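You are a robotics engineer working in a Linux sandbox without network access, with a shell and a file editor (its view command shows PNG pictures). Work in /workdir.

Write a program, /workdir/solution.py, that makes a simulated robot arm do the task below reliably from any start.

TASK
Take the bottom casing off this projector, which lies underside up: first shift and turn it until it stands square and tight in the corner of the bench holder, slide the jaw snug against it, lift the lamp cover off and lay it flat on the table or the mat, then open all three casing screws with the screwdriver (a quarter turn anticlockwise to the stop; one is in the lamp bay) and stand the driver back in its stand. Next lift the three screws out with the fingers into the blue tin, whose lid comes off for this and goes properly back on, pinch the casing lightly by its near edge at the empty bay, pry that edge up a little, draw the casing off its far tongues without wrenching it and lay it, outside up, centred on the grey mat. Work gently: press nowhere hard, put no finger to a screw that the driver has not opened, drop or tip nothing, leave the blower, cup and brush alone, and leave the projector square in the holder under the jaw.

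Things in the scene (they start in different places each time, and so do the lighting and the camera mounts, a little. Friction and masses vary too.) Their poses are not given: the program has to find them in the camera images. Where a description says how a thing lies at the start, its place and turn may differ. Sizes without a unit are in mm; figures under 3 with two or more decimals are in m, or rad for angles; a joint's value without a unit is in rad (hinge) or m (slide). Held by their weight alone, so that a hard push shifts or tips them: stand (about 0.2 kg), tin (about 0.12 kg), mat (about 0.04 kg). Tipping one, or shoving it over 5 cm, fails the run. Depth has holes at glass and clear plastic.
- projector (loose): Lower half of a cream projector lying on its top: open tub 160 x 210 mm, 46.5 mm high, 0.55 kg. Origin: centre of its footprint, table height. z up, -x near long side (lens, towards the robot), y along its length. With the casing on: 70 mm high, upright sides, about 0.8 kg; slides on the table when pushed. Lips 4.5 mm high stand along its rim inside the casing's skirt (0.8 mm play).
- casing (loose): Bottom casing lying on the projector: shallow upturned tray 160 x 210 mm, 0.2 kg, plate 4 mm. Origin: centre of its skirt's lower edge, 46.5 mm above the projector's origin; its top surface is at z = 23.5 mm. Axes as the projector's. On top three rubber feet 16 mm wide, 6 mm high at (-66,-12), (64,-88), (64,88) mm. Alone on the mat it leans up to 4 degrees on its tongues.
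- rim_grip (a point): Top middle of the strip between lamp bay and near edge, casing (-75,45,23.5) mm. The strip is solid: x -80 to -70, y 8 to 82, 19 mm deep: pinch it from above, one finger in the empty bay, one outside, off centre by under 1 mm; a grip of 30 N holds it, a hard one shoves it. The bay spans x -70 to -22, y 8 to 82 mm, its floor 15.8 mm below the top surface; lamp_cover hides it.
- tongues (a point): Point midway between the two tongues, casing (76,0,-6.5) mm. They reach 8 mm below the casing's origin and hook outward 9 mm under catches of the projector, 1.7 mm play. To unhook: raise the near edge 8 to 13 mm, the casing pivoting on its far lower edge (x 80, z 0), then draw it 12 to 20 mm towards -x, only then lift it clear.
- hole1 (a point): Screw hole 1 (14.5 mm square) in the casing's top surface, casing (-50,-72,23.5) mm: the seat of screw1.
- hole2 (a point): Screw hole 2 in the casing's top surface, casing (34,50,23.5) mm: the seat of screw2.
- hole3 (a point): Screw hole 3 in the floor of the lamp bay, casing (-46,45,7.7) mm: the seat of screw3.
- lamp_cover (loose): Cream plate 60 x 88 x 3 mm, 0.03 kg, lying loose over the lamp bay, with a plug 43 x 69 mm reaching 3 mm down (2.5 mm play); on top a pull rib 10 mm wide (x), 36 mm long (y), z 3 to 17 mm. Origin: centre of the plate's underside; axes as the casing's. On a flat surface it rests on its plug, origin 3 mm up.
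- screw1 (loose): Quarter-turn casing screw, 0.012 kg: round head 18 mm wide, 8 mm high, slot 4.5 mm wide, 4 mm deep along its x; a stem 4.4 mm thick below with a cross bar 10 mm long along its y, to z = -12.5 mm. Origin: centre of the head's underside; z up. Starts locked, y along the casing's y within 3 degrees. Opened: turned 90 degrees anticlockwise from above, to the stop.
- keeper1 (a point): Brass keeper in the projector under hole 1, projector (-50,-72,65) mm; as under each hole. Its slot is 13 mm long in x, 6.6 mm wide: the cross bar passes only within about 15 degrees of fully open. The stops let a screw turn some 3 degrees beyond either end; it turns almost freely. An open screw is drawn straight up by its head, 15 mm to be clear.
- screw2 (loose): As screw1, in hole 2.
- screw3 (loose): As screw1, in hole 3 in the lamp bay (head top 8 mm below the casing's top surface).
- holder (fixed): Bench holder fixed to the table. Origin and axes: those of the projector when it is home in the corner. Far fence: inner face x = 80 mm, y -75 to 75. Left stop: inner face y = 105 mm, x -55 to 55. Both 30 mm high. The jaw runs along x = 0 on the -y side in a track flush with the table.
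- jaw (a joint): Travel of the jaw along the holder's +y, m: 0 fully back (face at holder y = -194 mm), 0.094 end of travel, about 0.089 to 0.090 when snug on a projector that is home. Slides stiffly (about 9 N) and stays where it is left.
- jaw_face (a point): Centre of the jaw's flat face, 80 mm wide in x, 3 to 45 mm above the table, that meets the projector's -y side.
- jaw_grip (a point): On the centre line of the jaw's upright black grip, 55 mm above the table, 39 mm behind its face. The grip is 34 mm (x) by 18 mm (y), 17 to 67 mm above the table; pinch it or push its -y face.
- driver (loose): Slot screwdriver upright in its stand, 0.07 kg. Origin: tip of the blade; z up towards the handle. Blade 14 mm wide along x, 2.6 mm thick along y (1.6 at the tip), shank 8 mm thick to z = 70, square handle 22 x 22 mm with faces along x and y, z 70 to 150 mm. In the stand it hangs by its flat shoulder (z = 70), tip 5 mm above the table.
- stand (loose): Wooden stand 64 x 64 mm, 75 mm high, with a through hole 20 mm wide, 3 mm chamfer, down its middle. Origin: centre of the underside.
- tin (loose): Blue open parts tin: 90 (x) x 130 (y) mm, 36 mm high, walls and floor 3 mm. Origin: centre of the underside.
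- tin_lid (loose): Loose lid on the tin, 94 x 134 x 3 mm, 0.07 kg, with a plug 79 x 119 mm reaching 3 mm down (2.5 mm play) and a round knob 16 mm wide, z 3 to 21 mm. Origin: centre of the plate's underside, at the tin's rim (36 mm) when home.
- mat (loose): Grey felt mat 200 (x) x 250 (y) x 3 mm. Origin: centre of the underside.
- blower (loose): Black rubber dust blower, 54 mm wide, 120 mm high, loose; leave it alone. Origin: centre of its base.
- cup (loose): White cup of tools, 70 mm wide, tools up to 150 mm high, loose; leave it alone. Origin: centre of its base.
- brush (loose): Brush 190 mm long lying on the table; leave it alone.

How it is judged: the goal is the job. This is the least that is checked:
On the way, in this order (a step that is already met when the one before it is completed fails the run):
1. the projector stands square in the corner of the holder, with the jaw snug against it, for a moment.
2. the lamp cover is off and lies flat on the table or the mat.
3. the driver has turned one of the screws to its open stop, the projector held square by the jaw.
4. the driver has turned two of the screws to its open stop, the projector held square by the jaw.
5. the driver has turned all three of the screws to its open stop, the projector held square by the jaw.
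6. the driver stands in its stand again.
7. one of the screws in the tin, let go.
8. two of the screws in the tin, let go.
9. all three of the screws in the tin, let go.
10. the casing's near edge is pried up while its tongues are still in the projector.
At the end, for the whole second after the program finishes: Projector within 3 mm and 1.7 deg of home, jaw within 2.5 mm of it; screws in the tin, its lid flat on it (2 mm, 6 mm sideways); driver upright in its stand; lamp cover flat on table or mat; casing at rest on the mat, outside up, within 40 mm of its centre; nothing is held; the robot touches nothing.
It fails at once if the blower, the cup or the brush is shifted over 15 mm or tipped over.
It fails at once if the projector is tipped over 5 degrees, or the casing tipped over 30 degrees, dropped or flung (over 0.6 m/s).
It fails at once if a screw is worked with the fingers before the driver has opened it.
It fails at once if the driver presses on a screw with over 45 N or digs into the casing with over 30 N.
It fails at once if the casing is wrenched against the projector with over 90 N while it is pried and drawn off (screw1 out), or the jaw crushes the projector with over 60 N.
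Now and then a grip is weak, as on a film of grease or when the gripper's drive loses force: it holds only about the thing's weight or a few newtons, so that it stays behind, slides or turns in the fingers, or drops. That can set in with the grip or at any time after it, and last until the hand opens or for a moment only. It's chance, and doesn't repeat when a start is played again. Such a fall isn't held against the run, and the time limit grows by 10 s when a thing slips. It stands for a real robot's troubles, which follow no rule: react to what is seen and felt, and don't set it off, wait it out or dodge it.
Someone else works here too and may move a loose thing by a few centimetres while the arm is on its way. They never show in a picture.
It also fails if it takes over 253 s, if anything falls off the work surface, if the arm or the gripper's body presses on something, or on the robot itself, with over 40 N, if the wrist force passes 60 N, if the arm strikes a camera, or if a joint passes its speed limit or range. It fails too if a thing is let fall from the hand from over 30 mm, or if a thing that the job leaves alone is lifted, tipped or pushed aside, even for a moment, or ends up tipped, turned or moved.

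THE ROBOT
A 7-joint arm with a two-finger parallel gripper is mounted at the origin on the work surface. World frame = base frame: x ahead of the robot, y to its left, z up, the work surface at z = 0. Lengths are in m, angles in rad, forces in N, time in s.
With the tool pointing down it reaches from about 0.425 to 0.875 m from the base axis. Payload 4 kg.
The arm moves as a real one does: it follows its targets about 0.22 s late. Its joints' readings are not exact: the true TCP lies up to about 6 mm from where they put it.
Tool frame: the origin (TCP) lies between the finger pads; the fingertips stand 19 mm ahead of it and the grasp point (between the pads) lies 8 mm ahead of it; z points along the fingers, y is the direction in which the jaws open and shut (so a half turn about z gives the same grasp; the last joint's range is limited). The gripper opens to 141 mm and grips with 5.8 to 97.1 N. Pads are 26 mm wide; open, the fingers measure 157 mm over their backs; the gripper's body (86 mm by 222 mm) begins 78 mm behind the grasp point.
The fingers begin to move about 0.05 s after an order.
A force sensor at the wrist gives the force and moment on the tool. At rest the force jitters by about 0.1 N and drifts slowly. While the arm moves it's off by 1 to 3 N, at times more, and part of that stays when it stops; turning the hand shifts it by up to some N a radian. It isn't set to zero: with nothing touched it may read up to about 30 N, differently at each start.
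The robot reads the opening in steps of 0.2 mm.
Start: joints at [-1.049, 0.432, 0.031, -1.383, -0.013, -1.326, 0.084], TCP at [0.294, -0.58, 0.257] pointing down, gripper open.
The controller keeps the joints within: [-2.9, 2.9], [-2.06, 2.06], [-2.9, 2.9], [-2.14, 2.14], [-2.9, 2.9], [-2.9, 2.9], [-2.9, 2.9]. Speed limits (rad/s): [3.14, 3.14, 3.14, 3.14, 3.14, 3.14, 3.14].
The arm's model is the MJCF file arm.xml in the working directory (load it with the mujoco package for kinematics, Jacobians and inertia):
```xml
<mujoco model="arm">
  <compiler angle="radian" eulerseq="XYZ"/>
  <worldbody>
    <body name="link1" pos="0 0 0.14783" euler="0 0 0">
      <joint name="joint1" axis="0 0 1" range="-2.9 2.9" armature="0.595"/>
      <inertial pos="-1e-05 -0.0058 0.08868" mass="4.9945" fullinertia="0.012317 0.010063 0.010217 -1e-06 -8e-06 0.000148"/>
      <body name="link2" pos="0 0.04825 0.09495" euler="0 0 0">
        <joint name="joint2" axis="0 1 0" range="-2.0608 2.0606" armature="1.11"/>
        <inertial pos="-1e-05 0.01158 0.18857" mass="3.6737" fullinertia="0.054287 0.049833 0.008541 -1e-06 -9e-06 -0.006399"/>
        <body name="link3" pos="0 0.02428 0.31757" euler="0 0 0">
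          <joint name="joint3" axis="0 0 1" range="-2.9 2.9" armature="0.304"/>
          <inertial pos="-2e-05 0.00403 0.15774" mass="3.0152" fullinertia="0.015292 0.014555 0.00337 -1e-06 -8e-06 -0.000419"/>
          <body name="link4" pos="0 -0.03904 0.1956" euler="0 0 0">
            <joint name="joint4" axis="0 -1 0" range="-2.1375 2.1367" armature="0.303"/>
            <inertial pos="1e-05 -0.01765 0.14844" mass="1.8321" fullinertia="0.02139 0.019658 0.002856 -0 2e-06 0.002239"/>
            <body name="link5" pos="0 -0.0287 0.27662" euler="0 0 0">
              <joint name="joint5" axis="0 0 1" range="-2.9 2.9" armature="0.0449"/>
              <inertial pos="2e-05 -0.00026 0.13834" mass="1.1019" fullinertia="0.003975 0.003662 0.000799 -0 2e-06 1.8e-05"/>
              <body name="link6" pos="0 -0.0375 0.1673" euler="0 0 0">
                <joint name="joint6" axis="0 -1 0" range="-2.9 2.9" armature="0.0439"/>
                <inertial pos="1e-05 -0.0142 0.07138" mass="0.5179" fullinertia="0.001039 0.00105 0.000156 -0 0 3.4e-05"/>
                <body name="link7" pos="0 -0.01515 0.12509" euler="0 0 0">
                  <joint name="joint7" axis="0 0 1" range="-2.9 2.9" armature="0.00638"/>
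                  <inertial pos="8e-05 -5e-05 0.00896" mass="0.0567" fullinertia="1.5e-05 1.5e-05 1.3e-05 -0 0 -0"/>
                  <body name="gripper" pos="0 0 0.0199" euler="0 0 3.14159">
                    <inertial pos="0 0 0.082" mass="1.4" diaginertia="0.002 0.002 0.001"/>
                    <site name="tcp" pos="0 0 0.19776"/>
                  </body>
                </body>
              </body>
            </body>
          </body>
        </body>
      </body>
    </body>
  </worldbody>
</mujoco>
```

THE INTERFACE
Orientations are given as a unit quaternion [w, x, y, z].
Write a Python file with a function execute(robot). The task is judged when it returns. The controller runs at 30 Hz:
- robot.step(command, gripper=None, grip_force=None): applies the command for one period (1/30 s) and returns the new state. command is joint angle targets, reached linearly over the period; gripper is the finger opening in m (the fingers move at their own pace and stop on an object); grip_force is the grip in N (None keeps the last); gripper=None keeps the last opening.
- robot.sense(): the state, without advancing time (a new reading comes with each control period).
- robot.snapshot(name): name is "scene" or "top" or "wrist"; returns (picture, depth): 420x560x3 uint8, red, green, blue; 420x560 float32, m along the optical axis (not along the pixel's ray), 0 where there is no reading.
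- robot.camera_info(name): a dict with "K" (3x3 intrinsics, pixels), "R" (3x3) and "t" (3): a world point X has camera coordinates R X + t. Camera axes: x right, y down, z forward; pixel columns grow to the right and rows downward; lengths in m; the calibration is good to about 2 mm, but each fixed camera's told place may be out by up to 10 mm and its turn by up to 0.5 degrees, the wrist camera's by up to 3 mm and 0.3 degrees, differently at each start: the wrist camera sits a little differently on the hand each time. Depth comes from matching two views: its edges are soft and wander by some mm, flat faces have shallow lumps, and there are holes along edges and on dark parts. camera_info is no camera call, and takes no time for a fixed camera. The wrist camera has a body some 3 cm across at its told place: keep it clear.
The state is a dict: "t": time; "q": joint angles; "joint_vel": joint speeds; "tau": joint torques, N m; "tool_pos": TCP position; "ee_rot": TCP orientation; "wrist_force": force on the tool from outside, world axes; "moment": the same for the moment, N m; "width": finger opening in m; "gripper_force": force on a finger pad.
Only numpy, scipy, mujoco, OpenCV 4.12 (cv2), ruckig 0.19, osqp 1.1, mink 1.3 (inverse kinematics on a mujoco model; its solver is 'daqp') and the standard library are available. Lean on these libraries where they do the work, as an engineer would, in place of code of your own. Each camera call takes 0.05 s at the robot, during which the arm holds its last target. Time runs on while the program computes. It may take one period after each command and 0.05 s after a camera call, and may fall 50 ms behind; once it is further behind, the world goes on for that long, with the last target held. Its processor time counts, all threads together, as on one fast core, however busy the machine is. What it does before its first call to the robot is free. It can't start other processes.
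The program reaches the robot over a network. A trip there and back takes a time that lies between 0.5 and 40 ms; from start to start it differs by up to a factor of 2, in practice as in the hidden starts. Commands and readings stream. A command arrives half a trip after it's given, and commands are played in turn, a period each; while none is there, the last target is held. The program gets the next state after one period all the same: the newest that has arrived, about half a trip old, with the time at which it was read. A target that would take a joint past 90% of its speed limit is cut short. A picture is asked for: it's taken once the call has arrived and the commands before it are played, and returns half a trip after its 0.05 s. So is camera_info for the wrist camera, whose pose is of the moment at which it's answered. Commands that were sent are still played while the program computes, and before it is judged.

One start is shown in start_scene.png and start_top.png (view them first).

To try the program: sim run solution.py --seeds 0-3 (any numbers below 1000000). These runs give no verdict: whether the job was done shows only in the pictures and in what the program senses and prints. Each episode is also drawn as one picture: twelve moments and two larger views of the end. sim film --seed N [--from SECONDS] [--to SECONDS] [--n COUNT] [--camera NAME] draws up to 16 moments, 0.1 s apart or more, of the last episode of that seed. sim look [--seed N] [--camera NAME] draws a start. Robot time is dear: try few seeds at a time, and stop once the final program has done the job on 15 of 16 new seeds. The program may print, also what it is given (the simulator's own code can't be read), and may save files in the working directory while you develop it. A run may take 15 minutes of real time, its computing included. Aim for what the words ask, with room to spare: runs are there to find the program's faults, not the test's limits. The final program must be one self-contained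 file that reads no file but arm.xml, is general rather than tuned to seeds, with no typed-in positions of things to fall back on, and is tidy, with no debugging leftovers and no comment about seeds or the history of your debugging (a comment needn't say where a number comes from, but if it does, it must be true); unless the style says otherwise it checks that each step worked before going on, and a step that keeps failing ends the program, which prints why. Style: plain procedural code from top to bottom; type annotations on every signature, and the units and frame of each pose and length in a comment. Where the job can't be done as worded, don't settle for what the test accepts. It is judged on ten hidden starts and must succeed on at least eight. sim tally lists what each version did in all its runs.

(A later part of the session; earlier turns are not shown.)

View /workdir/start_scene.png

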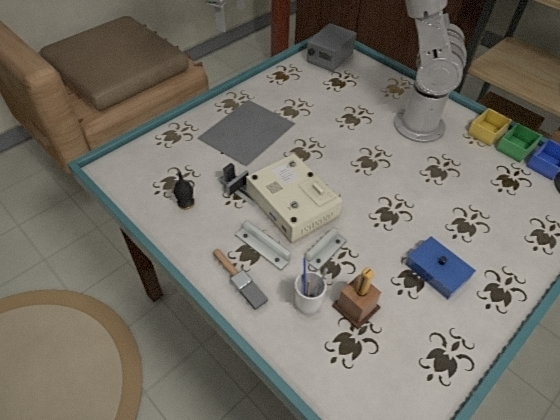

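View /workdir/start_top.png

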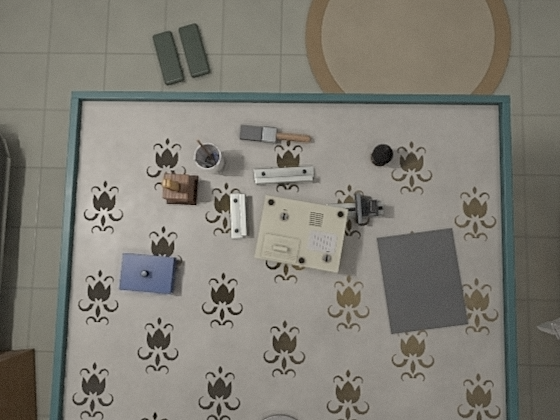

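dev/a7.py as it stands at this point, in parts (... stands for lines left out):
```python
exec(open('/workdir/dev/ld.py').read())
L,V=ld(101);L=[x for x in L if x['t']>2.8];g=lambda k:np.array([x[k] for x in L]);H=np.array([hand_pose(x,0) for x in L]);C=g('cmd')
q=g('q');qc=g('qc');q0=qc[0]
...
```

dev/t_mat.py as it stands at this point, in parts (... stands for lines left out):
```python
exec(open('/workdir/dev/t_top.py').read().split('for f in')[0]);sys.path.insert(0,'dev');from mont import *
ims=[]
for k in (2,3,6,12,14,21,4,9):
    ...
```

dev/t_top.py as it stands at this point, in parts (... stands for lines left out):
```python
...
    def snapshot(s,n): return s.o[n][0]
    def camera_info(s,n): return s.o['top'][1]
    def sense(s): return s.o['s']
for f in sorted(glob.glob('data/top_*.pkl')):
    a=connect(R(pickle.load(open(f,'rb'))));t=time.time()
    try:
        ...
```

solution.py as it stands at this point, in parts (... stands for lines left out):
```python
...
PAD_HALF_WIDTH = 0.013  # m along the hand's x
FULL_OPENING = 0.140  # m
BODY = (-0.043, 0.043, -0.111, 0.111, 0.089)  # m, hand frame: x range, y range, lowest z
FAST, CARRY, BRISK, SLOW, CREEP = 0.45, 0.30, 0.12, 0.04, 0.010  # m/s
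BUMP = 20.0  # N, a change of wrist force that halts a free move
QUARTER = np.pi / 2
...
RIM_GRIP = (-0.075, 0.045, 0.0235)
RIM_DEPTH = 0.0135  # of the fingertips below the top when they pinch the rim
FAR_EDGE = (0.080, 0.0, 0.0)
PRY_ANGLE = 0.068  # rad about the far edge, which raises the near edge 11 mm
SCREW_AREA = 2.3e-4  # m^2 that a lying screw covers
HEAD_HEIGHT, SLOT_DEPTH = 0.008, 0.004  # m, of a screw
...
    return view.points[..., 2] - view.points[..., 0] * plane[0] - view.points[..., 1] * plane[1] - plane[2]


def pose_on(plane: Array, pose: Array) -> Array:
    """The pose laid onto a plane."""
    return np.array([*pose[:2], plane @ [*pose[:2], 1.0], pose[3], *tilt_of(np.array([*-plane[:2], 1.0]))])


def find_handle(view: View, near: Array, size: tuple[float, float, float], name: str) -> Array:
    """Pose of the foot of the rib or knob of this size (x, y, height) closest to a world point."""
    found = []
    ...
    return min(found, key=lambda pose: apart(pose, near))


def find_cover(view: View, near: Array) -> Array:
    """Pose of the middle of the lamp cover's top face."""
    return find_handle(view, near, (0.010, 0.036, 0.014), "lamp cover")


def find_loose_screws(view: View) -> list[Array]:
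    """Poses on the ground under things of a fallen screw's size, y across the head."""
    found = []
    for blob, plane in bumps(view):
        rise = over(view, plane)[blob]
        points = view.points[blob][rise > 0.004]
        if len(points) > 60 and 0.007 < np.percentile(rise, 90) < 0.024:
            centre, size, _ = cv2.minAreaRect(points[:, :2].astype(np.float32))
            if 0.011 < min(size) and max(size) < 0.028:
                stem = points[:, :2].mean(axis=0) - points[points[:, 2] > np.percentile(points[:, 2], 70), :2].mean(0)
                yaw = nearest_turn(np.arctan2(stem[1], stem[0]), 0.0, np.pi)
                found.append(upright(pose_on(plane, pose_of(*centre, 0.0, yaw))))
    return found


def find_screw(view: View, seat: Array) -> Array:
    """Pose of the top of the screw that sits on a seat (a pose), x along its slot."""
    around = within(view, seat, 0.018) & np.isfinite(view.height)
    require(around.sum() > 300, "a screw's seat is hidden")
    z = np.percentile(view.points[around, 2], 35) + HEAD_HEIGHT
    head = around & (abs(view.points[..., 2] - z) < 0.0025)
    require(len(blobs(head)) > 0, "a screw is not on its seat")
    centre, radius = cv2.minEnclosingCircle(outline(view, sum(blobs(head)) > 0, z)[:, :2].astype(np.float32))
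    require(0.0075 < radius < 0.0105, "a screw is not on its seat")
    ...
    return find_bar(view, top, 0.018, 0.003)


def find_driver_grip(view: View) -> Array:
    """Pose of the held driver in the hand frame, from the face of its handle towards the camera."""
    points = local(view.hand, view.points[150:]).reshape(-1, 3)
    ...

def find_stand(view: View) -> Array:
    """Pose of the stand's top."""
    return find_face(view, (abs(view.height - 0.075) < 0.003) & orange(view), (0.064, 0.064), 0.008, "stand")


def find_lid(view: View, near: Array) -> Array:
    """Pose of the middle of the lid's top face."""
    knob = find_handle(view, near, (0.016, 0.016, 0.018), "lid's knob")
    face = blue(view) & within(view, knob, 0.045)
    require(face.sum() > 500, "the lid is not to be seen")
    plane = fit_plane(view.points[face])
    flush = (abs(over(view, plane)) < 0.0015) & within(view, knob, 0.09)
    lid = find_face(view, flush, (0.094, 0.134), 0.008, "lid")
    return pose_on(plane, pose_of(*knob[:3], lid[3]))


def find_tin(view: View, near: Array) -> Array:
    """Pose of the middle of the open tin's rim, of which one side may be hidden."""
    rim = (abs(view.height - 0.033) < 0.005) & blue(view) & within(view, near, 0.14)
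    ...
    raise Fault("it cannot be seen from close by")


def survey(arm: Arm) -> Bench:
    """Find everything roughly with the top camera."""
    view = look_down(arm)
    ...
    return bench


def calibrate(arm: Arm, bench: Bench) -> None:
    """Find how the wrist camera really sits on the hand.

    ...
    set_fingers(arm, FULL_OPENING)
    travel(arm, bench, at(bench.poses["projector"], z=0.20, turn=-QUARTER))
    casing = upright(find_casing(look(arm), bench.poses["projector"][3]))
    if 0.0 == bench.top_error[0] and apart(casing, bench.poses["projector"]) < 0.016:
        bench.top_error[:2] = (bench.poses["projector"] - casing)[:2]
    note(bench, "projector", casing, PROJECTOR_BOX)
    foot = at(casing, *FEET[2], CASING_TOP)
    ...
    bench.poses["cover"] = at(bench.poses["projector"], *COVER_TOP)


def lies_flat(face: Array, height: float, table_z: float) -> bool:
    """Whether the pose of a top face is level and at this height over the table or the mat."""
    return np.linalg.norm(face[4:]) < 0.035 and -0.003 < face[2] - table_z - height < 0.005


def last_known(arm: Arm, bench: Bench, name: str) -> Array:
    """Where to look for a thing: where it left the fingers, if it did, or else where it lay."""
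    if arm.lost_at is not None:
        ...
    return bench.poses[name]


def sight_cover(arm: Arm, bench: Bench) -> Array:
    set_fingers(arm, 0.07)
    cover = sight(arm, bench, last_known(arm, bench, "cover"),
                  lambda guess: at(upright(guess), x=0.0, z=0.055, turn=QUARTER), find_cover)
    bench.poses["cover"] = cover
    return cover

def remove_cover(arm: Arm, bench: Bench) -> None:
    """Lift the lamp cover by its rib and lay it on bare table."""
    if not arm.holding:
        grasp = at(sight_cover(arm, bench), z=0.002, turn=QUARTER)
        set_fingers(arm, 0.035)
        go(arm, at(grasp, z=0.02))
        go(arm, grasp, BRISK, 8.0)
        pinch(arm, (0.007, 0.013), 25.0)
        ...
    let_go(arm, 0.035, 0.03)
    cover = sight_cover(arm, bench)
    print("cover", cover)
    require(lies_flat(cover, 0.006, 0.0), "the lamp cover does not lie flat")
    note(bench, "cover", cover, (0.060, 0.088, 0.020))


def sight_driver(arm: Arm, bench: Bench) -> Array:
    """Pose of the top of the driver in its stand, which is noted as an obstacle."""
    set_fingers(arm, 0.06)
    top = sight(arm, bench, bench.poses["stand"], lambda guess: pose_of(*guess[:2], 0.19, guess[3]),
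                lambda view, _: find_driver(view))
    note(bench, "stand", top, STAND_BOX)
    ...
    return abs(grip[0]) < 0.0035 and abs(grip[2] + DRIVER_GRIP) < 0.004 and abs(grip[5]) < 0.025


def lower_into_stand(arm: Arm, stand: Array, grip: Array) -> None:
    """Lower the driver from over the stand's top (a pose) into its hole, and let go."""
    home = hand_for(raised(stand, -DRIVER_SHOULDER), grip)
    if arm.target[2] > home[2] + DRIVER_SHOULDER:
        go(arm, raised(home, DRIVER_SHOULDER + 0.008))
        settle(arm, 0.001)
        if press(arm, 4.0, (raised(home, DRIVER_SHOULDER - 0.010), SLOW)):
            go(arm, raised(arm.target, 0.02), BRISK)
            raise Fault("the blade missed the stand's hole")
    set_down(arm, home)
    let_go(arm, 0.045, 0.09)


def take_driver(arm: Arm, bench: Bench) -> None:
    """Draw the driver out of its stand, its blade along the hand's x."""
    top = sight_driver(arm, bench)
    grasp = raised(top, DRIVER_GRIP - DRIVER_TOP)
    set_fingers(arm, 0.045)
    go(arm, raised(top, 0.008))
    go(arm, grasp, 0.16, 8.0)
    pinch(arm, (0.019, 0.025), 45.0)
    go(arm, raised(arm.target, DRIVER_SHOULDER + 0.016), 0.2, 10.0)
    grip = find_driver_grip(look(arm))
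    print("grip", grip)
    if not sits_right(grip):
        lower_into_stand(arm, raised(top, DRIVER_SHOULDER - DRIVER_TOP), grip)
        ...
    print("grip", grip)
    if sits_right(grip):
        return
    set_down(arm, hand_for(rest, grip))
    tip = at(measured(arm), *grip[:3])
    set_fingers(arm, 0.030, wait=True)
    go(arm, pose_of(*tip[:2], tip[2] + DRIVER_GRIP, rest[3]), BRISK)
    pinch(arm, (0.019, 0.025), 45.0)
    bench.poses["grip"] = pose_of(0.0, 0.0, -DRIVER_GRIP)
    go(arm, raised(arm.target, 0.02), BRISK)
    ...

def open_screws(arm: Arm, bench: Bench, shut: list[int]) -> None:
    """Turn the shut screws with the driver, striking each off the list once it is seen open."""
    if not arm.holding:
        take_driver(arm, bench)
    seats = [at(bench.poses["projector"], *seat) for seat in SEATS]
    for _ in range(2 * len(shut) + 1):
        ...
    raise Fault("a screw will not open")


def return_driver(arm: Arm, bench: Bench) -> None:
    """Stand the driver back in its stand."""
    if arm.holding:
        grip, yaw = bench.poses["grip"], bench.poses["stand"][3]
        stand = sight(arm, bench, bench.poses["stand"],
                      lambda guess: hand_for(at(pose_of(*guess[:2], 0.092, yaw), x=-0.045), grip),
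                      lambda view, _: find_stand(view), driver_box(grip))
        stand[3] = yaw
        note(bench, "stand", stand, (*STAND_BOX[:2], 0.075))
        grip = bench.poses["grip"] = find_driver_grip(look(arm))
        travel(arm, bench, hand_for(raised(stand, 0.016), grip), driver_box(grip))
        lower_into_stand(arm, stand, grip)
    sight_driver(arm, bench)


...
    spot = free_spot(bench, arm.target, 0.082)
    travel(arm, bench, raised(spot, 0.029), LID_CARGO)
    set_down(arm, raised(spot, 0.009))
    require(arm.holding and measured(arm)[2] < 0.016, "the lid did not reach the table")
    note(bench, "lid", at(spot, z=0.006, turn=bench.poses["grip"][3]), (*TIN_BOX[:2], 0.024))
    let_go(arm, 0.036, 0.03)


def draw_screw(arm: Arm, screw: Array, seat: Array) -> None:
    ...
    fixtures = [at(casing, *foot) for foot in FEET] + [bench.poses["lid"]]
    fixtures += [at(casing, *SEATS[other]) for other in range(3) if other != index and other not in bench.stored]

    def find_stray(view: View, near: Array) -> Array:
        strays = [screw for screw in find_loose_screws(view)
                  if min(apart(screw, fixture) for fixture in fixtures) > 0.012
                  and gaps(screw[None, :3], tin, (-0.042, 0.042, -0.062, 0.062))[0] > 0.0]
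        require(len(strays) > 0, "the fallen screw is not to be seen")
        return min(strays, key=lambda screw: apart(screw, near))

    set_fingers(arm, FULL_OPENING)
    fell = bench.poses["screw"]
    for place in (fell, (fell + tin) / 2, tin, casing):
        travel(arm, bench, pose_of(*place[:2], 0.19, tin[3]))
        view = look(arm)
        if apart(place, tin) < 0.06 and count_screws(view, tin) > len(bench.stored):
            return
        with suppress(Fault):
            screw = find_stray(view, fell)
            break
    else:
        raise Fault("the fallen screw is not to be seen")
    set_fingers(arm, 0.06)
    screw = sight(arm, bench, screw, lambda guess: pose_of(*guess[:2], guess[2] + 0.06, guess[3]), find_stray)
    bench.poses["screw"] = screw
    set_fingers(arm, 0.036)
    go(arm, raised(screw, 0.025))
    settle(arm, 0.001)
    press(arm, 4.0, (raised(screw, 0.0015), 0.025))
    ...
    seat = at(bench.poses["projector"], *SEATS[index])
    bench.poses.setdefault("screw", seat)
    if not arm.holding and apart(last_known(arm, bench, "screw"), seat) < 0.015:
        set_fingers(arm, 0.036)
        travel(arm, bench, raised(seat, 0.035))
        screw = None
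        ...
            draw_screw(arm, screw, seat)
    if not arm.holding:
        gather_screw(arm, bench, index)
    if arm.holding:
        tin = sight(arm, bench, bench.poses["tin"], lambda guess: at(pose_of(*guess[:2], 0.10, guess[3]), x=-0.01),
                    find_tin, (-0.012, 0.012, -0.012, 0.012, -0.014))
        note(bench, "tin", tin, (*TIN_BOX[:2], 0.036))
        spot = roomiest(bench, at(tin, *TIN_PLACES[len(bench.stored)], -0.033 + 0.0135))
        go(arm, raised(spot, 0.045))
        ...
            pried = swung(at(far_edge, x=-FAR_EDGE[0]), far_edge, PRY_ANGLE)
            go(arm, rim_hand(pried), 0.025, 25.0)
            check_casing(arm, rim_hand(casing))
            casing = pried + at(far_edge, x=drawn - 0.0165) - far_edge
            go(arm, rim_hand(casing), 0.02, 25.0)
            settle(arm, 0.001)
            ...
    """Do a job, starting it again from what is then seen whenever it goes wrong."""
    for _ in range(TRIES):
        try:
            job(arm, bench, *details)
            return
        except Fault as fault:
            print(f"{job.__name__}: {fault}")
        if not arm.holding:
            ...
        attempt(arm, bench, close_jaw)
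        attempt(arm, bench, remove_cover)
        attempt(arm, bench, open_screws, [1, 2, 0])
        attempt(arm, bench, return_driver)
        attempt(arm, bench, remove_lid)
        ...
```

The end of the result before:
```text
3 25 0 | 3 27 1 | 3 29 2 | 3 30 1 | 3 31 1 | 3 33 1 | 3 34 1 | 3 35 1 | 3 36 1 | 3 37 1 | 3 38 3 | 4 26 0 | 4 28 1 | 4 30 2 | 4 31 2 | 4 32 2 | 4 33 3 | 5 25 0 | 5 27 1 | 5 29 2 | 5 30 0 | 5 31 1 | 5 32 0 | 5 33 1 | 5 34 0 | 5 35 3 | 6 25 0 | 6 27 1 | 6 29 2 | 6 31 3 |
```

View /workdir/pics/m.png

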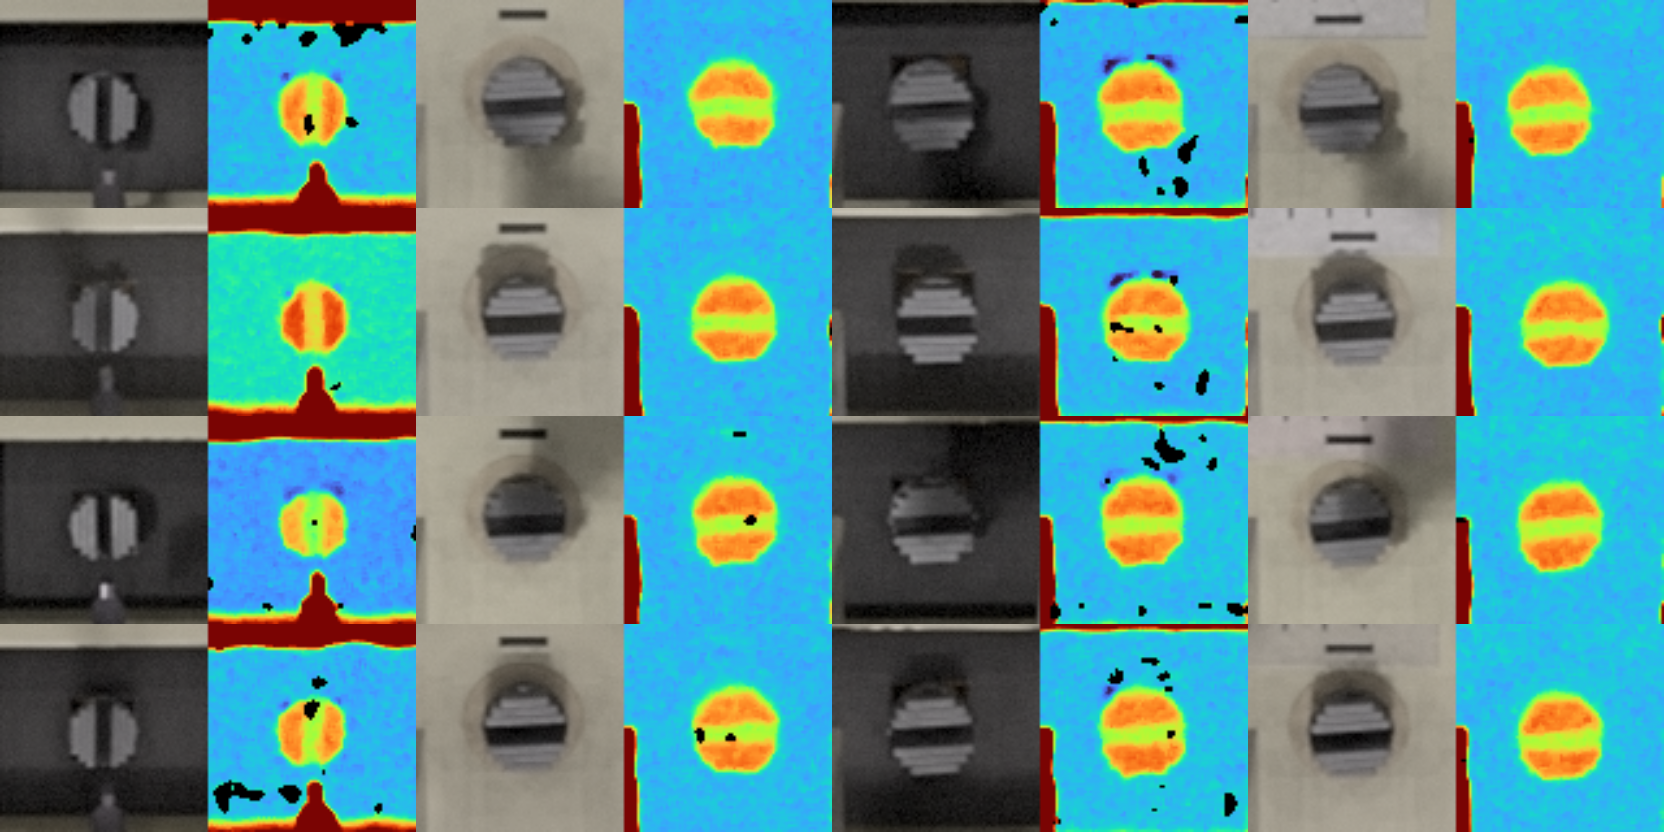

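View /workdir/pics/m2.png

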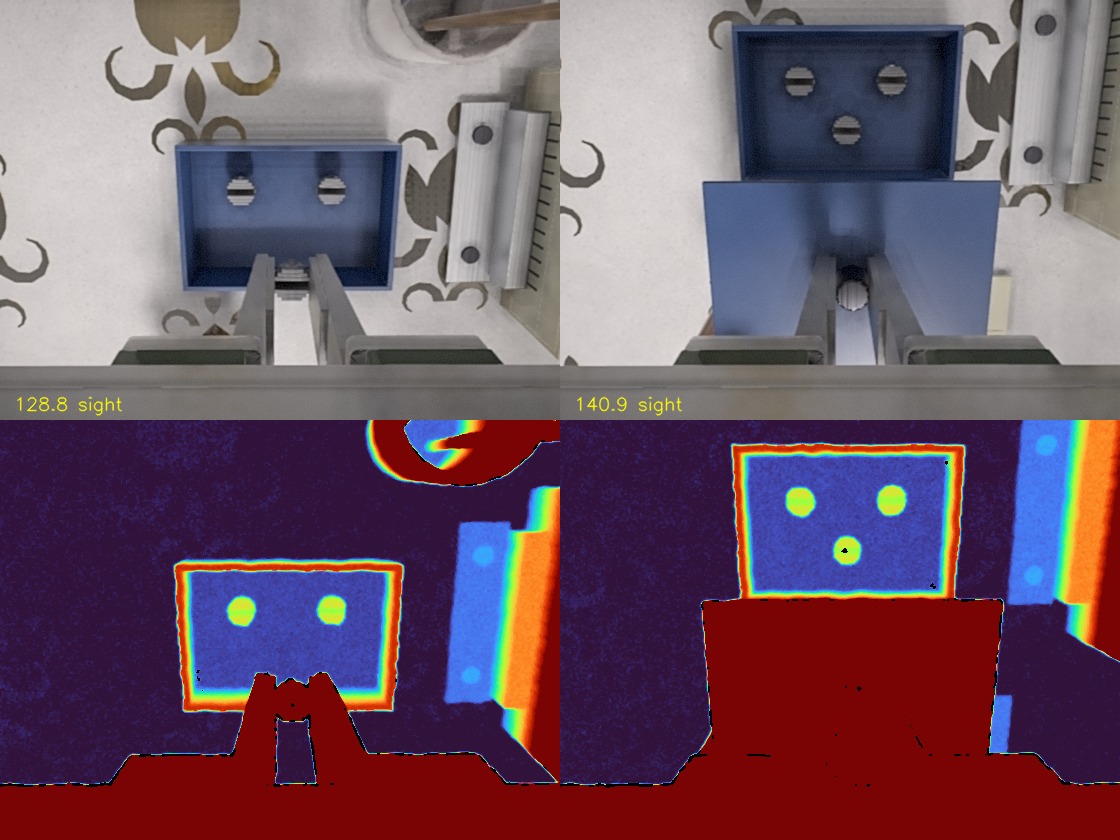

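```bash
cd /workdir; python - <<'E'
exec(open('/workdir/dev/ed.py').read())
rep('0.45, 0.30, 0.12','0.45, 0.25, 0.12');rep('TRIES = 4','TRIES = 5')
rep('drawn - 0.0165','drawn - DRAW');rep('PRY_ANGLE = 0.068','DRAW = 0.014  # towards -x, off the tongues\nPRY_ANGLE = 0.068')
rep('''def pose_on(plane: Array, pose: Array) -> Array:
    """The pose laid onto a plane."""
    return np.array([*pose[:2], plane @ [*pose[:2], 1.0], pose[3], *tilt_of(np.array([*-plane[:2], 1.0]))])
''','''def fit_face(view: View, blob: Array, plane: Array) -> tuple[Array, Array]:
    """Pose and size of the rectangle that a blob covers on a sloping plane."""
    rays = outline(view, blob, view.eye[2] - 1.0) - view.eye
    normal = np.array([-plane[0], -plane[1], 1.0])
    edge = view.eye + rays * ((plane[2] - view.eye @ normal) / (rays @ normal))[:, None]
    frame = np.array([*edge.mean(axis=0), 0.0, *tilt_of(normal)])
    flat, size = fit_rectangle(local(frame, edge))
    return at(frame, *flat[:4]), size
''')
cut('def find_handle','def find_loose_screws','''def find_cover(view: View, near: Array) -> Array:
    """Pose of the middle of the lamp cover's top face, from the rib closest to a world point."""
    found = []
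    for blob, plane in bumps(view):
        for top in blobs(blob & (abs(over(view, plane) - 0.014) < 0.002), least=60)[:1]:
            rib, size = fit_face(view, top, plane + [0.0, 0.0, 0.014])
            if np.all(abs(size - (0.010, 0.036)) < 0.004):
                found.append(at(rib, z=-0.014))
    require(len(found) > 0, "the lamp cover is not to be seen")
    return min(found, key=lambda pose: apart(pose, near))


''')
cut('def find_loose_screws','def find_screw','''def find_loose_screws(view: View) -> list[Array]:
    """Hand poses on the ground round things of a fallen screw's size, across the head if there is room."""
    found = []
    for blob, plane in bumps(view):
        rise = over(view, plane)
        points = view.points[blob & (rise > 0.004)]
        if len(points) < 60 or not 0.007 < np.percentile(rise[blob], 90) < 0.024:
            continue
        centre, size, _ = cv2.minAreaRect(points[:, :2].astype(np.float32))
        if min(size) < 0.011 or max(size) > 0.028:
            continue
        head = points[points[:, 2] >= np.percentile(points[:, 2], 70), :2].mean(axis=0) - centre
        ground = pose_of(*centre, plane @ [*centre, 1.0], np.arctan2(head[1], head[0]))
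        others = view.points[within(view, ground, 0.04) & (rise > 0.004) & ~grown(blob, 3) & np.isfinite(view.height)]
        options = [at(ground, turn=turn) for turn in np.radians([0, 90, 20, -20, 70, -70, 45, -45])]
        best = min(options, key=lambda pose: (gaps(others, pose, (-0.014, 0.014, -0.025, 0.025)) == 0).sum() // 10)
        found.append(pose_of(*best[:3], nearest_turn(best[3], 0.0, np.pi)))
    return found


''')
rep('''    head = around & (abs(view.points[..., 2] - z) < 0.0025)
''','''    head = around & (abs(view.points[..., 2] - z) < 0.0025) & ~grown(view.points[..., 2] > z + 0.005, 2)
''')
rep('(abs(view.height - 0.075) < 0.003) & orange(view),','abs(view.height - 0.075) < 0.003,')
cut('def find_lid','def find_tin','''def find_lid(view: View, near: Array) -> Array:
    """Pose of the middle of the lid's top face, within 0.2 m of a world point."""
    for blob in blobs(blue(view) & within(view, near, 0.2) & (view.height > 0.003), least=2000):
        plane = fit_plane(view.points[blob])
        for face in blobs((abs(over(view, plane)) < 0.0015) & (view.height > 0.003) & grown(blob, 25), 5, 2000)[:1]:
            lid, size = fit_face(view, face, plane)
            if np.all(abs(size - (0.094, 0.134)) < 0.006):
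                return lid
    raise Fault("the lid is not to be seen")


''')
rep('''def find_driver_grip(''','''def find_fallen_driver(view: View, stand: Array) -> Array:
    """Pose of the middle of the lying driver's handle: x along it, away from the blade, y level."""
    for blob in blobs(grown(orange(view), 1) & (view.height > 0.008) & ~within(view, stand, 0.048), least=500):
        points = view.points[blob]
        along = np.linalg.svd(points - points.mean(axis=0), full_matrices=False)[2][0]
        turn = Rotation.from_euler("ZY", [np.arctan2(along[1], along[0]), -np.arcsin(along[2])])
        low, high = np.percentile(turn.inv().apply(points), [1, 99], axis=0)
        if not (0.066 < high[0] - low[0] < 0.090 and 0.017 < high[1] - low[1] < 0.032):
            continue
        handle = to_pose(turn.apply([*(low + high)[:2] / 2, high[2] - 0.0115]), turn, 0.0)
        x, y, z = np.moveaxis(local(handle, view.points), 2, 0)
        shank = (abs(abs(x) - 0.065) < 0.02) & (abs(y) < 0.005) & (abs(z - 0.002) < 0.006)
        if shank.sum() > 50:
            return at(handle, turn=np.pi * (np.median(x[shank]) > 0))
    raise Fault("the fallen driver is not to be seen")


def find_driver_grip(''')
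# survey
cut('def survey','def calibrate','''def note_loose_things(view: View, bench: Bench) -> None:
    """Note the mat, the closed tin and the driver's stand where a top view shows them."""
    with suppress(Fault):
        note(bench, "mat", find_mat(view) - bench.top_error, (0.200, 0.250, 0.003))
    with suppress(Fault):
        lid = find_face(view, blue(view) & (view.height > 0.025), (0.094, 0.134), 0.02, "tin")
        note(bench, "tin", lid - bench.top_error, TIN_BOX)
    for handle in blobs(orange(view) & (abs(view.height - 0.145) < 0.025), least=15)[:1]:
        note(bench, "stand", pose_of(*np.median(view.points[handle], axis=0)) - bench.top_error, STAND_BOX)


def survey(arm: Arm) -> Bench:
    """Find everything roughly with the top camera."""
    view = look_down(arm)
    height = np.where(within(view, np.zeros(2), 0.25), np.nan, view.height)
    bench = Bench(view.points[::4, ::4][abs(height[::4, ::4]) < 0.004][:, :2])
    top = find_face(view, abs(height - 0.075) < 0.02, (0.160, 0.210), 0.025, "projector")
    bench.poses["first seen"] = top
    note(bench, "projector", raised(top, -CASING_TOP), PROJECTOR_BOX)
    note_loose_things(view, bench)
    for name in ("mat", "tin", "stand"):
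        require(name in bench.poses, f"the {name} is not to be seen")
    rest = view.points[(height > 0.010) & (height < 0.2)][::2]
    known = np.vstack([bench.solids[name] for name in ("projector", "tin", "stand")])
    rest = rest[KDTree(known[:, :2]).query(rest[:, :2])[0] > 0.015]
    rest[rest[:, 2] > 0.085, 2] = 0.150  # thin tips of tall things escape the depth picture
    bench.solids["rest"] = rest
    return bench


''')
rep('''    if 0.0 == bench.top_error[0] and apart(casing, bench.poses["projector"]) < 0.016:
        bench.top_error[:2] = (bench.poses["projector"] - casing)[:2]''','''    if apart(casing, bench.poses["first seen"]) < 0.016:  # more than that, and it has been moved
        bench.top_error[:2] = (bench.poses["first seen"] - casing)[:2]''')
rep('''        grasp = at(sight_cover(arm, bench), z=0.002, turn=QUARTER)
''','''        grasp = at(sight_cover(arm, bench), z=0.002, turn=QUARTER)
        note_loose_things(look_down(arm), bench)
''')
rep('''    require(lies_flat(cover, 0.006, 0.0), "the lamp cover does not lie flat")
    note(bench, "cover", cover, (0.060, 0.088, 0.020))
''','''    note(bench, "cover", cover, (0.060, 0.088, 0.020))
    require(np.linalg.norm(cover[4:]) < 0.025 and cover[2] < 0.015, "the lamp cover does not lie flat")
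    bench.poses["lid"] = bench.poses["tin"]
''')
cut('def lies_flat','def last_known','')
rep('at(upright(guess), x=0.0, z=0.055','at(upright(guess), z=0.055')
rep('''def take_driver(''','''def gather_driver(arm: Arm, bench: Bench) -> None:
    """Take the fallen driver up from above, turn the hand level and put it into its stand."""
    set_fingers(arm, FULL_OPENING)
    stand = sight(arm, bench, bench.poses["stand"], lambda guess: pose_of(*guess[:2], 0.17),
                  lambda view, _: find_stand(view))
    note(bench, "stand", stand, (*STAND_BOX[:2], 0.075))
    handle = search(arm, bench, [bench.poses["driver"], stand, bench.poses["projector"]],
                    lambda view: find_fallen_driver(view, stand))
    handle = sight(arm, bench, handle, lambda guess: pose_of(*guess[:2], guess[2] + 0.12, 0.0),
                   lambda view, _: find_fallen_driver(view, stand))
    bench.poses["driver"] = handle
    bearing = np.arctan2(handle[1], handle[0])
    yaw = np.clip(nearest_turn(handle[3], bearing), bearing - 2.75, bearing + 2.75)
    slope = np.arcsin(rotation(handle).as_matrix()[2, 0])
    grasp = pose_of(*handle[:2], handle[2] - 0.008, yaw)
    set_fingers(arm, 0.04)
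    travel(arm, bench, raised(grasp, 0.03))
    settle(arm, 0.001)
    press(arm, 4.0, (grasp, 0.03))
    pinch(arm, (0.019, 0.028), 45.0)
    grip = np.array([-0.110 * np.cos(slope), 0.0, handle[2] - measured(arm)[2] - 0.110 * np.sin(slope),
                     0.0, 0.0, QUARTER - slope])

    def room(yaw: float) -> float:
        points = np.vstack([points for name, points in bench.solids.items() if name != "stand"])
        wrist = at(pose_of(*stand[:3], yaw), x=-TIP_TO_WRIST)
        clear = gaps(points[points[:, 2] > 0.06], pose_of(*stand[:3], yaw), (-0.42, 0.0, -0.115, 0.115))
        return clear.min(initial=0.04) - 0.2 * abs(np.linalg.norm(wrist[:2]) - 0.68)

    stand[3] = max(np.arctan2(stand[1], stand[0]) + np.radians(np.arange(-120, 121, 10)), key=room)
    above = hand_for(raised(stand, 0.03), grip)
    go(arm, raised(arm.target, 0.03), BRISK)
    go(arm, raised(arm.target, 0.27 - arm.target[2]))
    go(arm, pose_of(*above[:2], 0.27, above[3]))
    go(arm, raised(above, 0.27 - above[2]))
    try:
        lower_into_stand(arm, stand, grip)
    finally:
        go(arm, raised(arm.target, 0.27 - arm.target[2]))
        go(arm, pose_of(*stand[:2], 0.27, stand[3]))
    bench.poses["stand"][3] = 0.0


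def driver_in_stand(arm: Arm, bench: Bench) -> Array:
    """Pose of the top of the driver in its stand, where it is first put if it has fallen."""
    fallen = arm.lost_at is not None
    last_known(arm, bench, "driver")
    try:
        return sight_driver(arm, bench)
    except Fault:
        if not fallen and "driver" not in bench.poses:
            raise
    gather_driver(arm, bench)
    return sight_driver(arm, bench)


def take_driver(''')
rep('''    fallen = arm.lost_at is not None
    last_known(arm, bench, "driver")
    try:
        return sight_driver(arm, bench)
    except Fault:
        if not fallen and "driver" not in bench.poses:
            raise
''','''    bench.poses.setdefault("driver", bench.poses["stand"])
    last_known(arm, bench, "driver")
    with suppress(Fault):
        return sight_driver(arm, bench)
''')
rep('''    top = sight_driver(arm, bench)
    grasp''','''    top = driver_in_stand(arm, bench)
    grasp''')
rep('''        lower_into_stand(arm, stand, grip)
    sight_driver(arm, bench)''','''        lower_into_stand(arm, stand, grip)
    driver_in_stand(arm, bench)''')
cut('def lower_into_stand','def gather_driver','''def lower_into_stand(arm: Arm, stand: Array, grip: Array) -> None:
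    """Feel for the hole in the stand's top (a pose) with the driver's tip, lower it in and let go."""
    home = hand_for(raised(stand, -DRIVER_SHOULDER), grip)
    if arm.target[2] > home[2] + DRIVER_SHOULDER:
        for x, y in 0.005 * np.array([(0, 0), (1, 0), (-1, 0), (0, 1), (0, -1), (1, 1), (-1, -1), (1, -1), (-1, 1)]):
            home = hand_for(at(stand, x, y, -DRIVER_SHOULDER), grip)
            go(arm, raised(home, DRIVER_SHOULDER + 0.008))
            settle(arm, 0.001)
            if not press(arm, 3.0, (raised(home, DRIVER_SHOULDER - 0.012), 0.025)):
                break
            go(arm, raised(home, DRIVER_SHOULDER + 0.008), BRISK)
        else:
            raise Fault("the blade does not find the stand's hole")
    set_down(arm, home)
    let_go(arm, 0.045, 0.09)


''')
cut('    set_down(arm, hand_for(rest, grip))','    pinch(arm, (0.019, 0.025), 45.0)\n    bench.poses["grip"] = pose_of','''    tip = at(view.hand, *grip[:3])
    if tip[2] < rest[2] + 0.005:
        rest = pose_of(*tip[:3], rest[3])
    go(arm, raised(hand_for(rest, grip), 0.002), BRISK)
    press(arm, 2.0, (raised(arm.target, -0.006), CREEP))
    set_fingers(arm, 0.030, wait=True)
    go(arm, raised(rest, DRIVER_GRIP), BRISK)
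''')
rep('''    if not arm.holding:
        take_driver(arm, bench)
    seats''','''    if arm.holding:
        bench.poses["grip"] = find_driver_grip(look(arm))
    else:
        take_driver(arm, bench)
    seats''')
rep('''        grip, yaw = bench.poses["grip"], bench.poses["stand"][3]
''','''        grip, yaw = find_driver_grip(look(arm)), bench.poses["stand"][3]
''')
rep('grip = bench.poses["grip"] = find_driver_grip(look(arm))\n        travel','grip = find_driver_grip(look(arm))\n        travel')
rep('''def note_loose_things''','''def search(arm: Arm, bench: Bench, places: list[Array], find: Callable[[View], Array]) -> Array:
    """Pose of a fallen thing, looked for from high over each of the places in turn."""
    set_fingers(arm, FULL_OPENING)
    for turn in (0.0, QUARTER):
        for place in places:
            travel(arm, bench, pose_of(*place[:2], 0.22, turn))
            with suppress(Fault):
                return find(look(arm))
    raise Fault("what fell is not to be seen")


def note_loose_things''')
cut('''    def find_stray''','''    set_fingers(arm, 0.06)
    screw = sight''','''    def find_stray(view: View, near: Array) -> Array:
        with suppress(Fault):
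            if count_screws(view, find_tin(view, tin)) > len(bench.stored):
                return tin
        strays = [screw for screw in find_loose_screws(view)
                  if min(apart(screw, fixture) for fixture in fixtures) > 0.012
                  and gaps(screw[None, :3], tin, (-0.045, 0.045, -0.065, 0.065))[0] > 0.0]
        require(len(strays) > 0, "the fallen screw is not to be seen")
        return min(strays, key=lambda screw: apart(screw, near))

    fell = bench.poses["screw"]
    screw = search(arm, bench, [fell, tin, (tin + casing) / 2, casing], lambda view: find_stray(view, fell))
    if screw is tin:
        return
''')
rep('''    set_fingers(arm, 0.036)
    go(arm, raised(screw, 0.025))''','''    set_fingers(arm, 0.032)
    go(arm, raised(screw, 0.03))''')
rep('''            job(arm, bench, *details)
''','''            job(arm, bench, *details)
            arm.lost_at = None
''')
rep('''    require(arm.holding and measured(arm)[2] < 0.016, "the lid did not reach the table")
    note(bench, "lid", at(spot, z=0.006, turn=bench.poses["grip"][3]), (*TIN_BOX[:2], 0.024))
''','''    note(bench, "lid", at(spot, z=0.006, turn=bench.poses["grip"][3]), (*TIN_BOX[:2], 0.024))
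    require(measured(arm)[2] < 0.018, "the lid did not reach the table")
''')
save()
E
python - <<'E'
exec(open('/workdir/dev/ld.py').read())
for s in (0,3,4,5,6):
    L,V=ld(s)
    for i,v in enumerate(V):
        try:
            if 'sight_lid' in v.fn: print(s,i,'lid',find_lid(v,v.hand))
            if 'sight_cover' in v.fn: print(s,i,'cover',find_cover(v,v.hand))
            if 'return_driver' in v.fn[:2] and v.fn[0]=='sight': print(s,i,'stand',find_stand(v))
        except Fault as e: print(s,i,e)
E
python dev/t_top.py | grep -c '^0'
cat > dev/t_ik.py <<'E'
exec(open('/workdir/dev/t_top.py').read().split('for f in')[0])
import solution
m=mujoco.MjModel.from_xml_path('arm.xml');d=mujoco.MjData(m)
class Fake(R):
    Q=[]
    def step(s,q,o=None,g=None):
        d.qpos[:]=q;mujoco.mj_kinematics(m,d);s.Q.append(q)
        return dict(t=0,q=q,joint_vel=np.zeros(7),tool_pos=d.site_xpos[0].copy(),ee_rot=Rotation.from_matrix(d.site_xmat[0].reshape(3,3)).as_quat(scalar_first=True),wrist_force=np.zeros(3),moment=np.zeros(3),width=0.022)
for f in sorted(glob.glob('data/top_*.pkl')):
    r=Fake(pickle.load(open(f,'rb')));arm=connect(r);bench=survey(arm);stand=pose_of(*bench.poses['stand'][:2],0.075)
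    note(bench,'projector',at(bench.poses['projector'],0.045,0.035),PROJECTOR_BOX)
    def room(yaw):
        points = np.vstack([points for name, points in bench.solids.items() if name != "stand"])
        wrist = at(pose_of(*stand[:3], yaw), x=-TIP_TO_WRIST)
        clear = gaps(points[points[:, 2] > 0.06], pose_of(*stand[:3], yaw), (-0.42, 0.0, -0.115, 0.115))
        return clear.min(initial=0.04) - 0.2 * abs(np.linalg.norm(wrist[:2]) - 0.68)
    stand[3] = max(np.arctan2(stand[1], stand[0]) + np.radians(np.arange(-120, 121, 10)), key=room)
    grip=np.array([-0.11,0,0.008,0,0,QUARTER]);above=hand_for(raised(stand,0.03),grip)
    go(arm,pose_of(*above[:2],0.27,above[3]));r.Q.clear();go(arm,raised(above,0.27-above[2]),0.25);go(arm,raised(above,-0.1),0.25);e=measured(arm)-arm.target;q=r.Q[-1];go(arm,at(arm.target,z=0.09))
    go(arm, raised(arm.target, 0.27 - arm.target[2]));go(arm, pose_of(*stand[:2], 0.27, stand[3]))
    Q=np.array(r.Q);print(stand[:4],round(room(stand[3]),3),abs(e).max().round(4),q,'v',(abs(np.diff(Q,axis=0)).max()*30).round(2),Q[-1][[2,4,5,6]])
E
python dev/t_ik.py
```

```text
0 9 cover [ 0.5703  0.0224  0.073  -0.0472 -0.0041 -0.0063]
0 10 cover [ 0.4695 -0.2042  0.0061 -0.03   -0.005  -0.0029]
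0 20 stand [ 0.5837  0.2586  0.0749 -1.5592  0.      0.    ]
0 23 lid [ 0.4375  0.3868  0.039  -0.1677  0.0012 -0.0001]
0 31 lid [ 0.285   0.4177  0.0062 -0.1663  0.0019 -0.    ]
0 33 lid [ 0.436   0.3891  0.0392 -0.1574  0.0018 -0.0001]
3 9 cover [ 0.5722  0.0489  0.0729  0.0269 -0.0037 -0.0016]
3 10 cover [ 0.5007 -0.1808  0.006   0.0244 -0.005  -0.0068]
3 20 stand [0.6017 0.2774 0.0747 1.486  0.     0.    ]
3 23 lid [0.4221 0.3088 0.0389 0.103  0.0005 0.0005]
3 30 lid [0.2671 0.4123 0.0061 0.1014 0.0012 0.0001]
3 31 lid [0.2674 0.4122 0.0063 0.1013 0.0006 0.    ]
3 32 lid [0.2672 0.4121 0.0059 0.1027 0.0009 0.0016]
3 33 lid [ 0.2677  0.4122  0.0063  0.1031  0.0007 -0.0004]
3 34 lid [0.2671 0.412  0.006  0.1021 0.0012 0.0008]
3 35 lid [0.2673 0.4121 0.006  0.1036 0.0021 0.0004]
3 36 lid [0.2677 0.4123 0.0063 0.1007 0.0011 0.0008]
3 37 lid [0.2671 0.4122 0.006  0.1019 0.0013 0.0005]
3 39 lid [0.4205 0.3101 0.0391 0.0969 0.0007 0.0008]
3 40 lid [ 0.4207  0.31    0.0392  0.0958  0.0001 -0.0015]
3 41 lid [ 0.4202  0.3103  0.0389  0.095   0.0003 -0.0001]
4 9 cover [ 0.6152  0.0416  0.073  -0.0576 -0.0004  0.    ]
4 10 cover [ 0.6147  0.041   0.073  -0.0593 -0.0016 -0.0022]
4 11 cover [ 0.521  -0.1776  0.0061 -0.0578  0.0018  0.0021]
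4 21 stand [ 0.5765  0.2714  0.0747 -1.549   0.      0.    ]
4 24 lid [ 0.4291  0.3297  0.039   0.2454  0.0007 -0.0003]
4 31 lid [ 0.4546  0.149   0.0061  0.2446  0.0001 -0.0014]
4 32 lid [ 0.4545  0.1479  0.006   0.2519 -0.0004 -0.0019]
4 34 lid [ 0.4278  0.3309  0.0392  0.2391  0.0011 -0.0012]
5 9 cover [ 0.5803  0.014   0.073  -0.0354 -0.0023 -0.0066]
5 10 cover [ 0.4479  0.165   0.0061 -0.0463  0.0024 -0.0055]
5 20 stand [0.6394 0.2206 0.0748 0.1762 0.     0.    ]
5 23 lid [ 0.4174  0.3222  0.0389  0.0249  0.0019 -0.0018]
5 30 lid [ 0.2599  0.3987  0.0061  0.0236  0.0025 -0.0017]
5 31 lid [ 0.2607  0.399   0.0061  0.0217  0.0023 -0.003 ]
5 32 lid [ 0.2601  0.3988  0.006   0.0229  0.0033 -0.0008]
5 33 lid [ 0.2603  0.3991  0.0061  0.0222  0.0041 -0.0016]
5 34 lid [ 0.2601  0.3988  0.006   0.0235  0.003  -0.0008]
5 36 lid [ 0.4173  0.3222  0.0391  0.0197  0.0025 -0.0022]
6 9 cover [ 0.5703  0.0646  0.073  -0.0067 -0.0048 -0.0025]
6 10 cover [ 0.462   0.205   0.0061  0.0027 -0.0026 -0.0064]
6 20 stand [ 0.4657  0.329   0.0748 -1.3163  0.      0.    ]
6 23 lid [ 0.6144  0.2748  0.0388 -0.0142  0.001   0.0006]
6 30 lid [ 0.3343  0.4181  0.0058 -0.0157  0.0017  0.0009]
6 32 lid [ 0.6125  0.2761  0.0389 -0.0224  0.0008  0.0002]
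24
[ 0.594  0.249  0.075 -0.999] 0.04 0.0003 [ 0.932  1.048  0.034 -1.657 -1.237 -1.752  2.742] v 0.77 [ 0.034 -0.014 -1.386  1.481]
[ 0.603  0.268  0.075 -0.979] 0.037 0.0003 [ 0.939  1.063  0.034 -1.616 -1.254 -1.756  2.714] v 0.77 [ 0.034 -0.015 -1.402  1.48 ]
[ 0.646  0.277  0.075 -0.816] 0.038 0.0003 [ 0.905  1.041  0.034 -1.686 -1.428 -1.665  2.736] v 0.8 [ 0.034 -0.017 -1.451  1.302]
[ 0.649  0.252  0.075 -0.852] 0.037 0.0003 [ 0.875  1.034  0.034 -1.704 -1.422 -1.665  2.749] v 0.8 [ 0.034 -0.017 -1.442  1.302]
[ 0.576  0.263  0.075 -0.968] 0.039 0.0003 [ 0.972  1.04   0.034 -1.683 -1.225 -1.75   2.76 ] v 0.77 [ 0.034 -0.013 -1.377  1.482]
[ 0.639  0.209  0.075 -1.08 ] 0.035 0.0003 [ 0.829  1.075  0.034 -1.584 -1.267 -1.758  2.692] v 0.77 [ 0.034 -0.015 -1.415  1.479]
[ 0.461  0.324  0.075 -0.958] 0.038 0.0003 [ 1.183  1.036  0.034 -1.685 -1.033 -1.822  2.799] v 0.74 [ 0.034 -0.009 -1.327  1.664]
[ 0.621  0.244  0.075 -1.022] 0.036 0.0003 [ 0.89   1.07   0.034 -1.596 -1.262 -1.757  2.7  ] v 0.77 [ 0.034 -0.015 -1.41   1.479]
[ 0.656  0.265  0.075 -0.838] 0.039 0.0003 [ 0.88   1.044  0.034 -1.676 -1.432 -1.665  2.729] v 0.8 [ 0.034 -0.018 -1.455  1.301]
[ 0.602  0.179  0.075 -0.932] 0.02 0.0003 [ 0.856  0.984  0.034 -1.864 -1.352 -1.665  2.861] v 0.81 [ 0.034 -0.013 -1.372  1.308]
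[ 0.496  0.289  0.075 -1.044] 0.04 0.0003 [ 1.088  1.045  0.034 -1.66  -1.046 -1.828  2.782] v 0.74 [ 0.034 -0.009 -1.333  1.663]
[ 0.656  0.254  0.075 -0.853] 0.033 0.0003 [ 0.869  1.041  0.034 -1.686 -1.428 -1.665  2.736] v 0.8 [ 0.034 -0.017 -1.451  1.301]
[ 0.643  0.269  0.075 -0.826] 0.035 0.0003 [ 0.901  1.035  0.034 -1.702 -1.422 -1.665  2.747] v 0.8 [ 0.034 -0.017 -1.443  1.302]
[ 0.649  0.275  0.075 -0.995] 0.02 0.0003 [ 0.889  1.108  0.034 -1.494 -1.3   -1.763  2.633] v 0.76 [ 0.034 -0.017 -1.453  1.476]
[ 0.484  0.352  0.075 -0.943] 0.036 0.0003 [ 1.169  1.066  0.034 -1.599 -1.075 -1.839  2.742] v 0.74 [ 0.034 -0.011 -1.35   1.66 ]
[ 0.618  0.254  0.075 -1.006] 0.035 0.0003 [ 0.906  1.071  0.034 -1.594 -1.263 -1.757  2.7  ] v 0.77 [ 0.034 -0.015 -1.41   1.479]
[ 0.421  0.266  0.075 -1.181] 0.037 0.0002 [ 1.144  1.03   0.034 -1.691 -0.851 -1.879  2.85 ] v 0.72 [ 0.034 -0.005 -1.298  1.846]
[ 0.508  0.315  0.075 -1.016] 0.036 0.0003 [ 1.097  1.065  0.034 -1.601 -1.074 -1.839  2.744] v 0.74 [ 0.034 -0.011 -1.349  1.66 ]
[ 0.504  0.328  0.075 -0.994] 0.036 0.0003 [ 1.116  1.069  0.034 -1.592 -1.078 -1.84   2.738] v 0.74 [ 0.034 -0.011 -1.351  1.66 ]
[ 0.481  0.325  0.075 -0.976] 0.039 0.0003 [ 1.151  1.05   0.034 -1.645 -1.053 -1.83   2.773] v 0.74 [ 0.034 -0.01  -1.337  1.662]
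[ 0.589  0.234  0.075 -1.018] 0.039 0.0003 [ 0.922  1.04   0.034 -1.681 -1.226 -1.75   2.759] v 0.77 [ 0.034 -0.013 -1.377  1.482]
[ 0.472  0.301  0.075 -1.002] 0.037 0.0003 [ 1.142  1.033  0.034 -1.694 -1.028 -1.82   2.805] v 0.74 [ 0.034 -0.009 -1.325  1.664]
[ 0.649  0.259  0.075 -0.842] 0.038 0.0003 [ 0.883  1.037  0.034 -1.697 -1.424 -1.665  2.744] v 0.8 [ 0.034 -0.017 -1.445  1.302]
[ 0.439  0.351  0.075 -0.897] 0.038 0.0003 [ 1.246  1.034  0.034 -1.689 -1.03  -1.821  2.803] v 0.74 [ 0.034 -0.009 -1.326  1.664]
```

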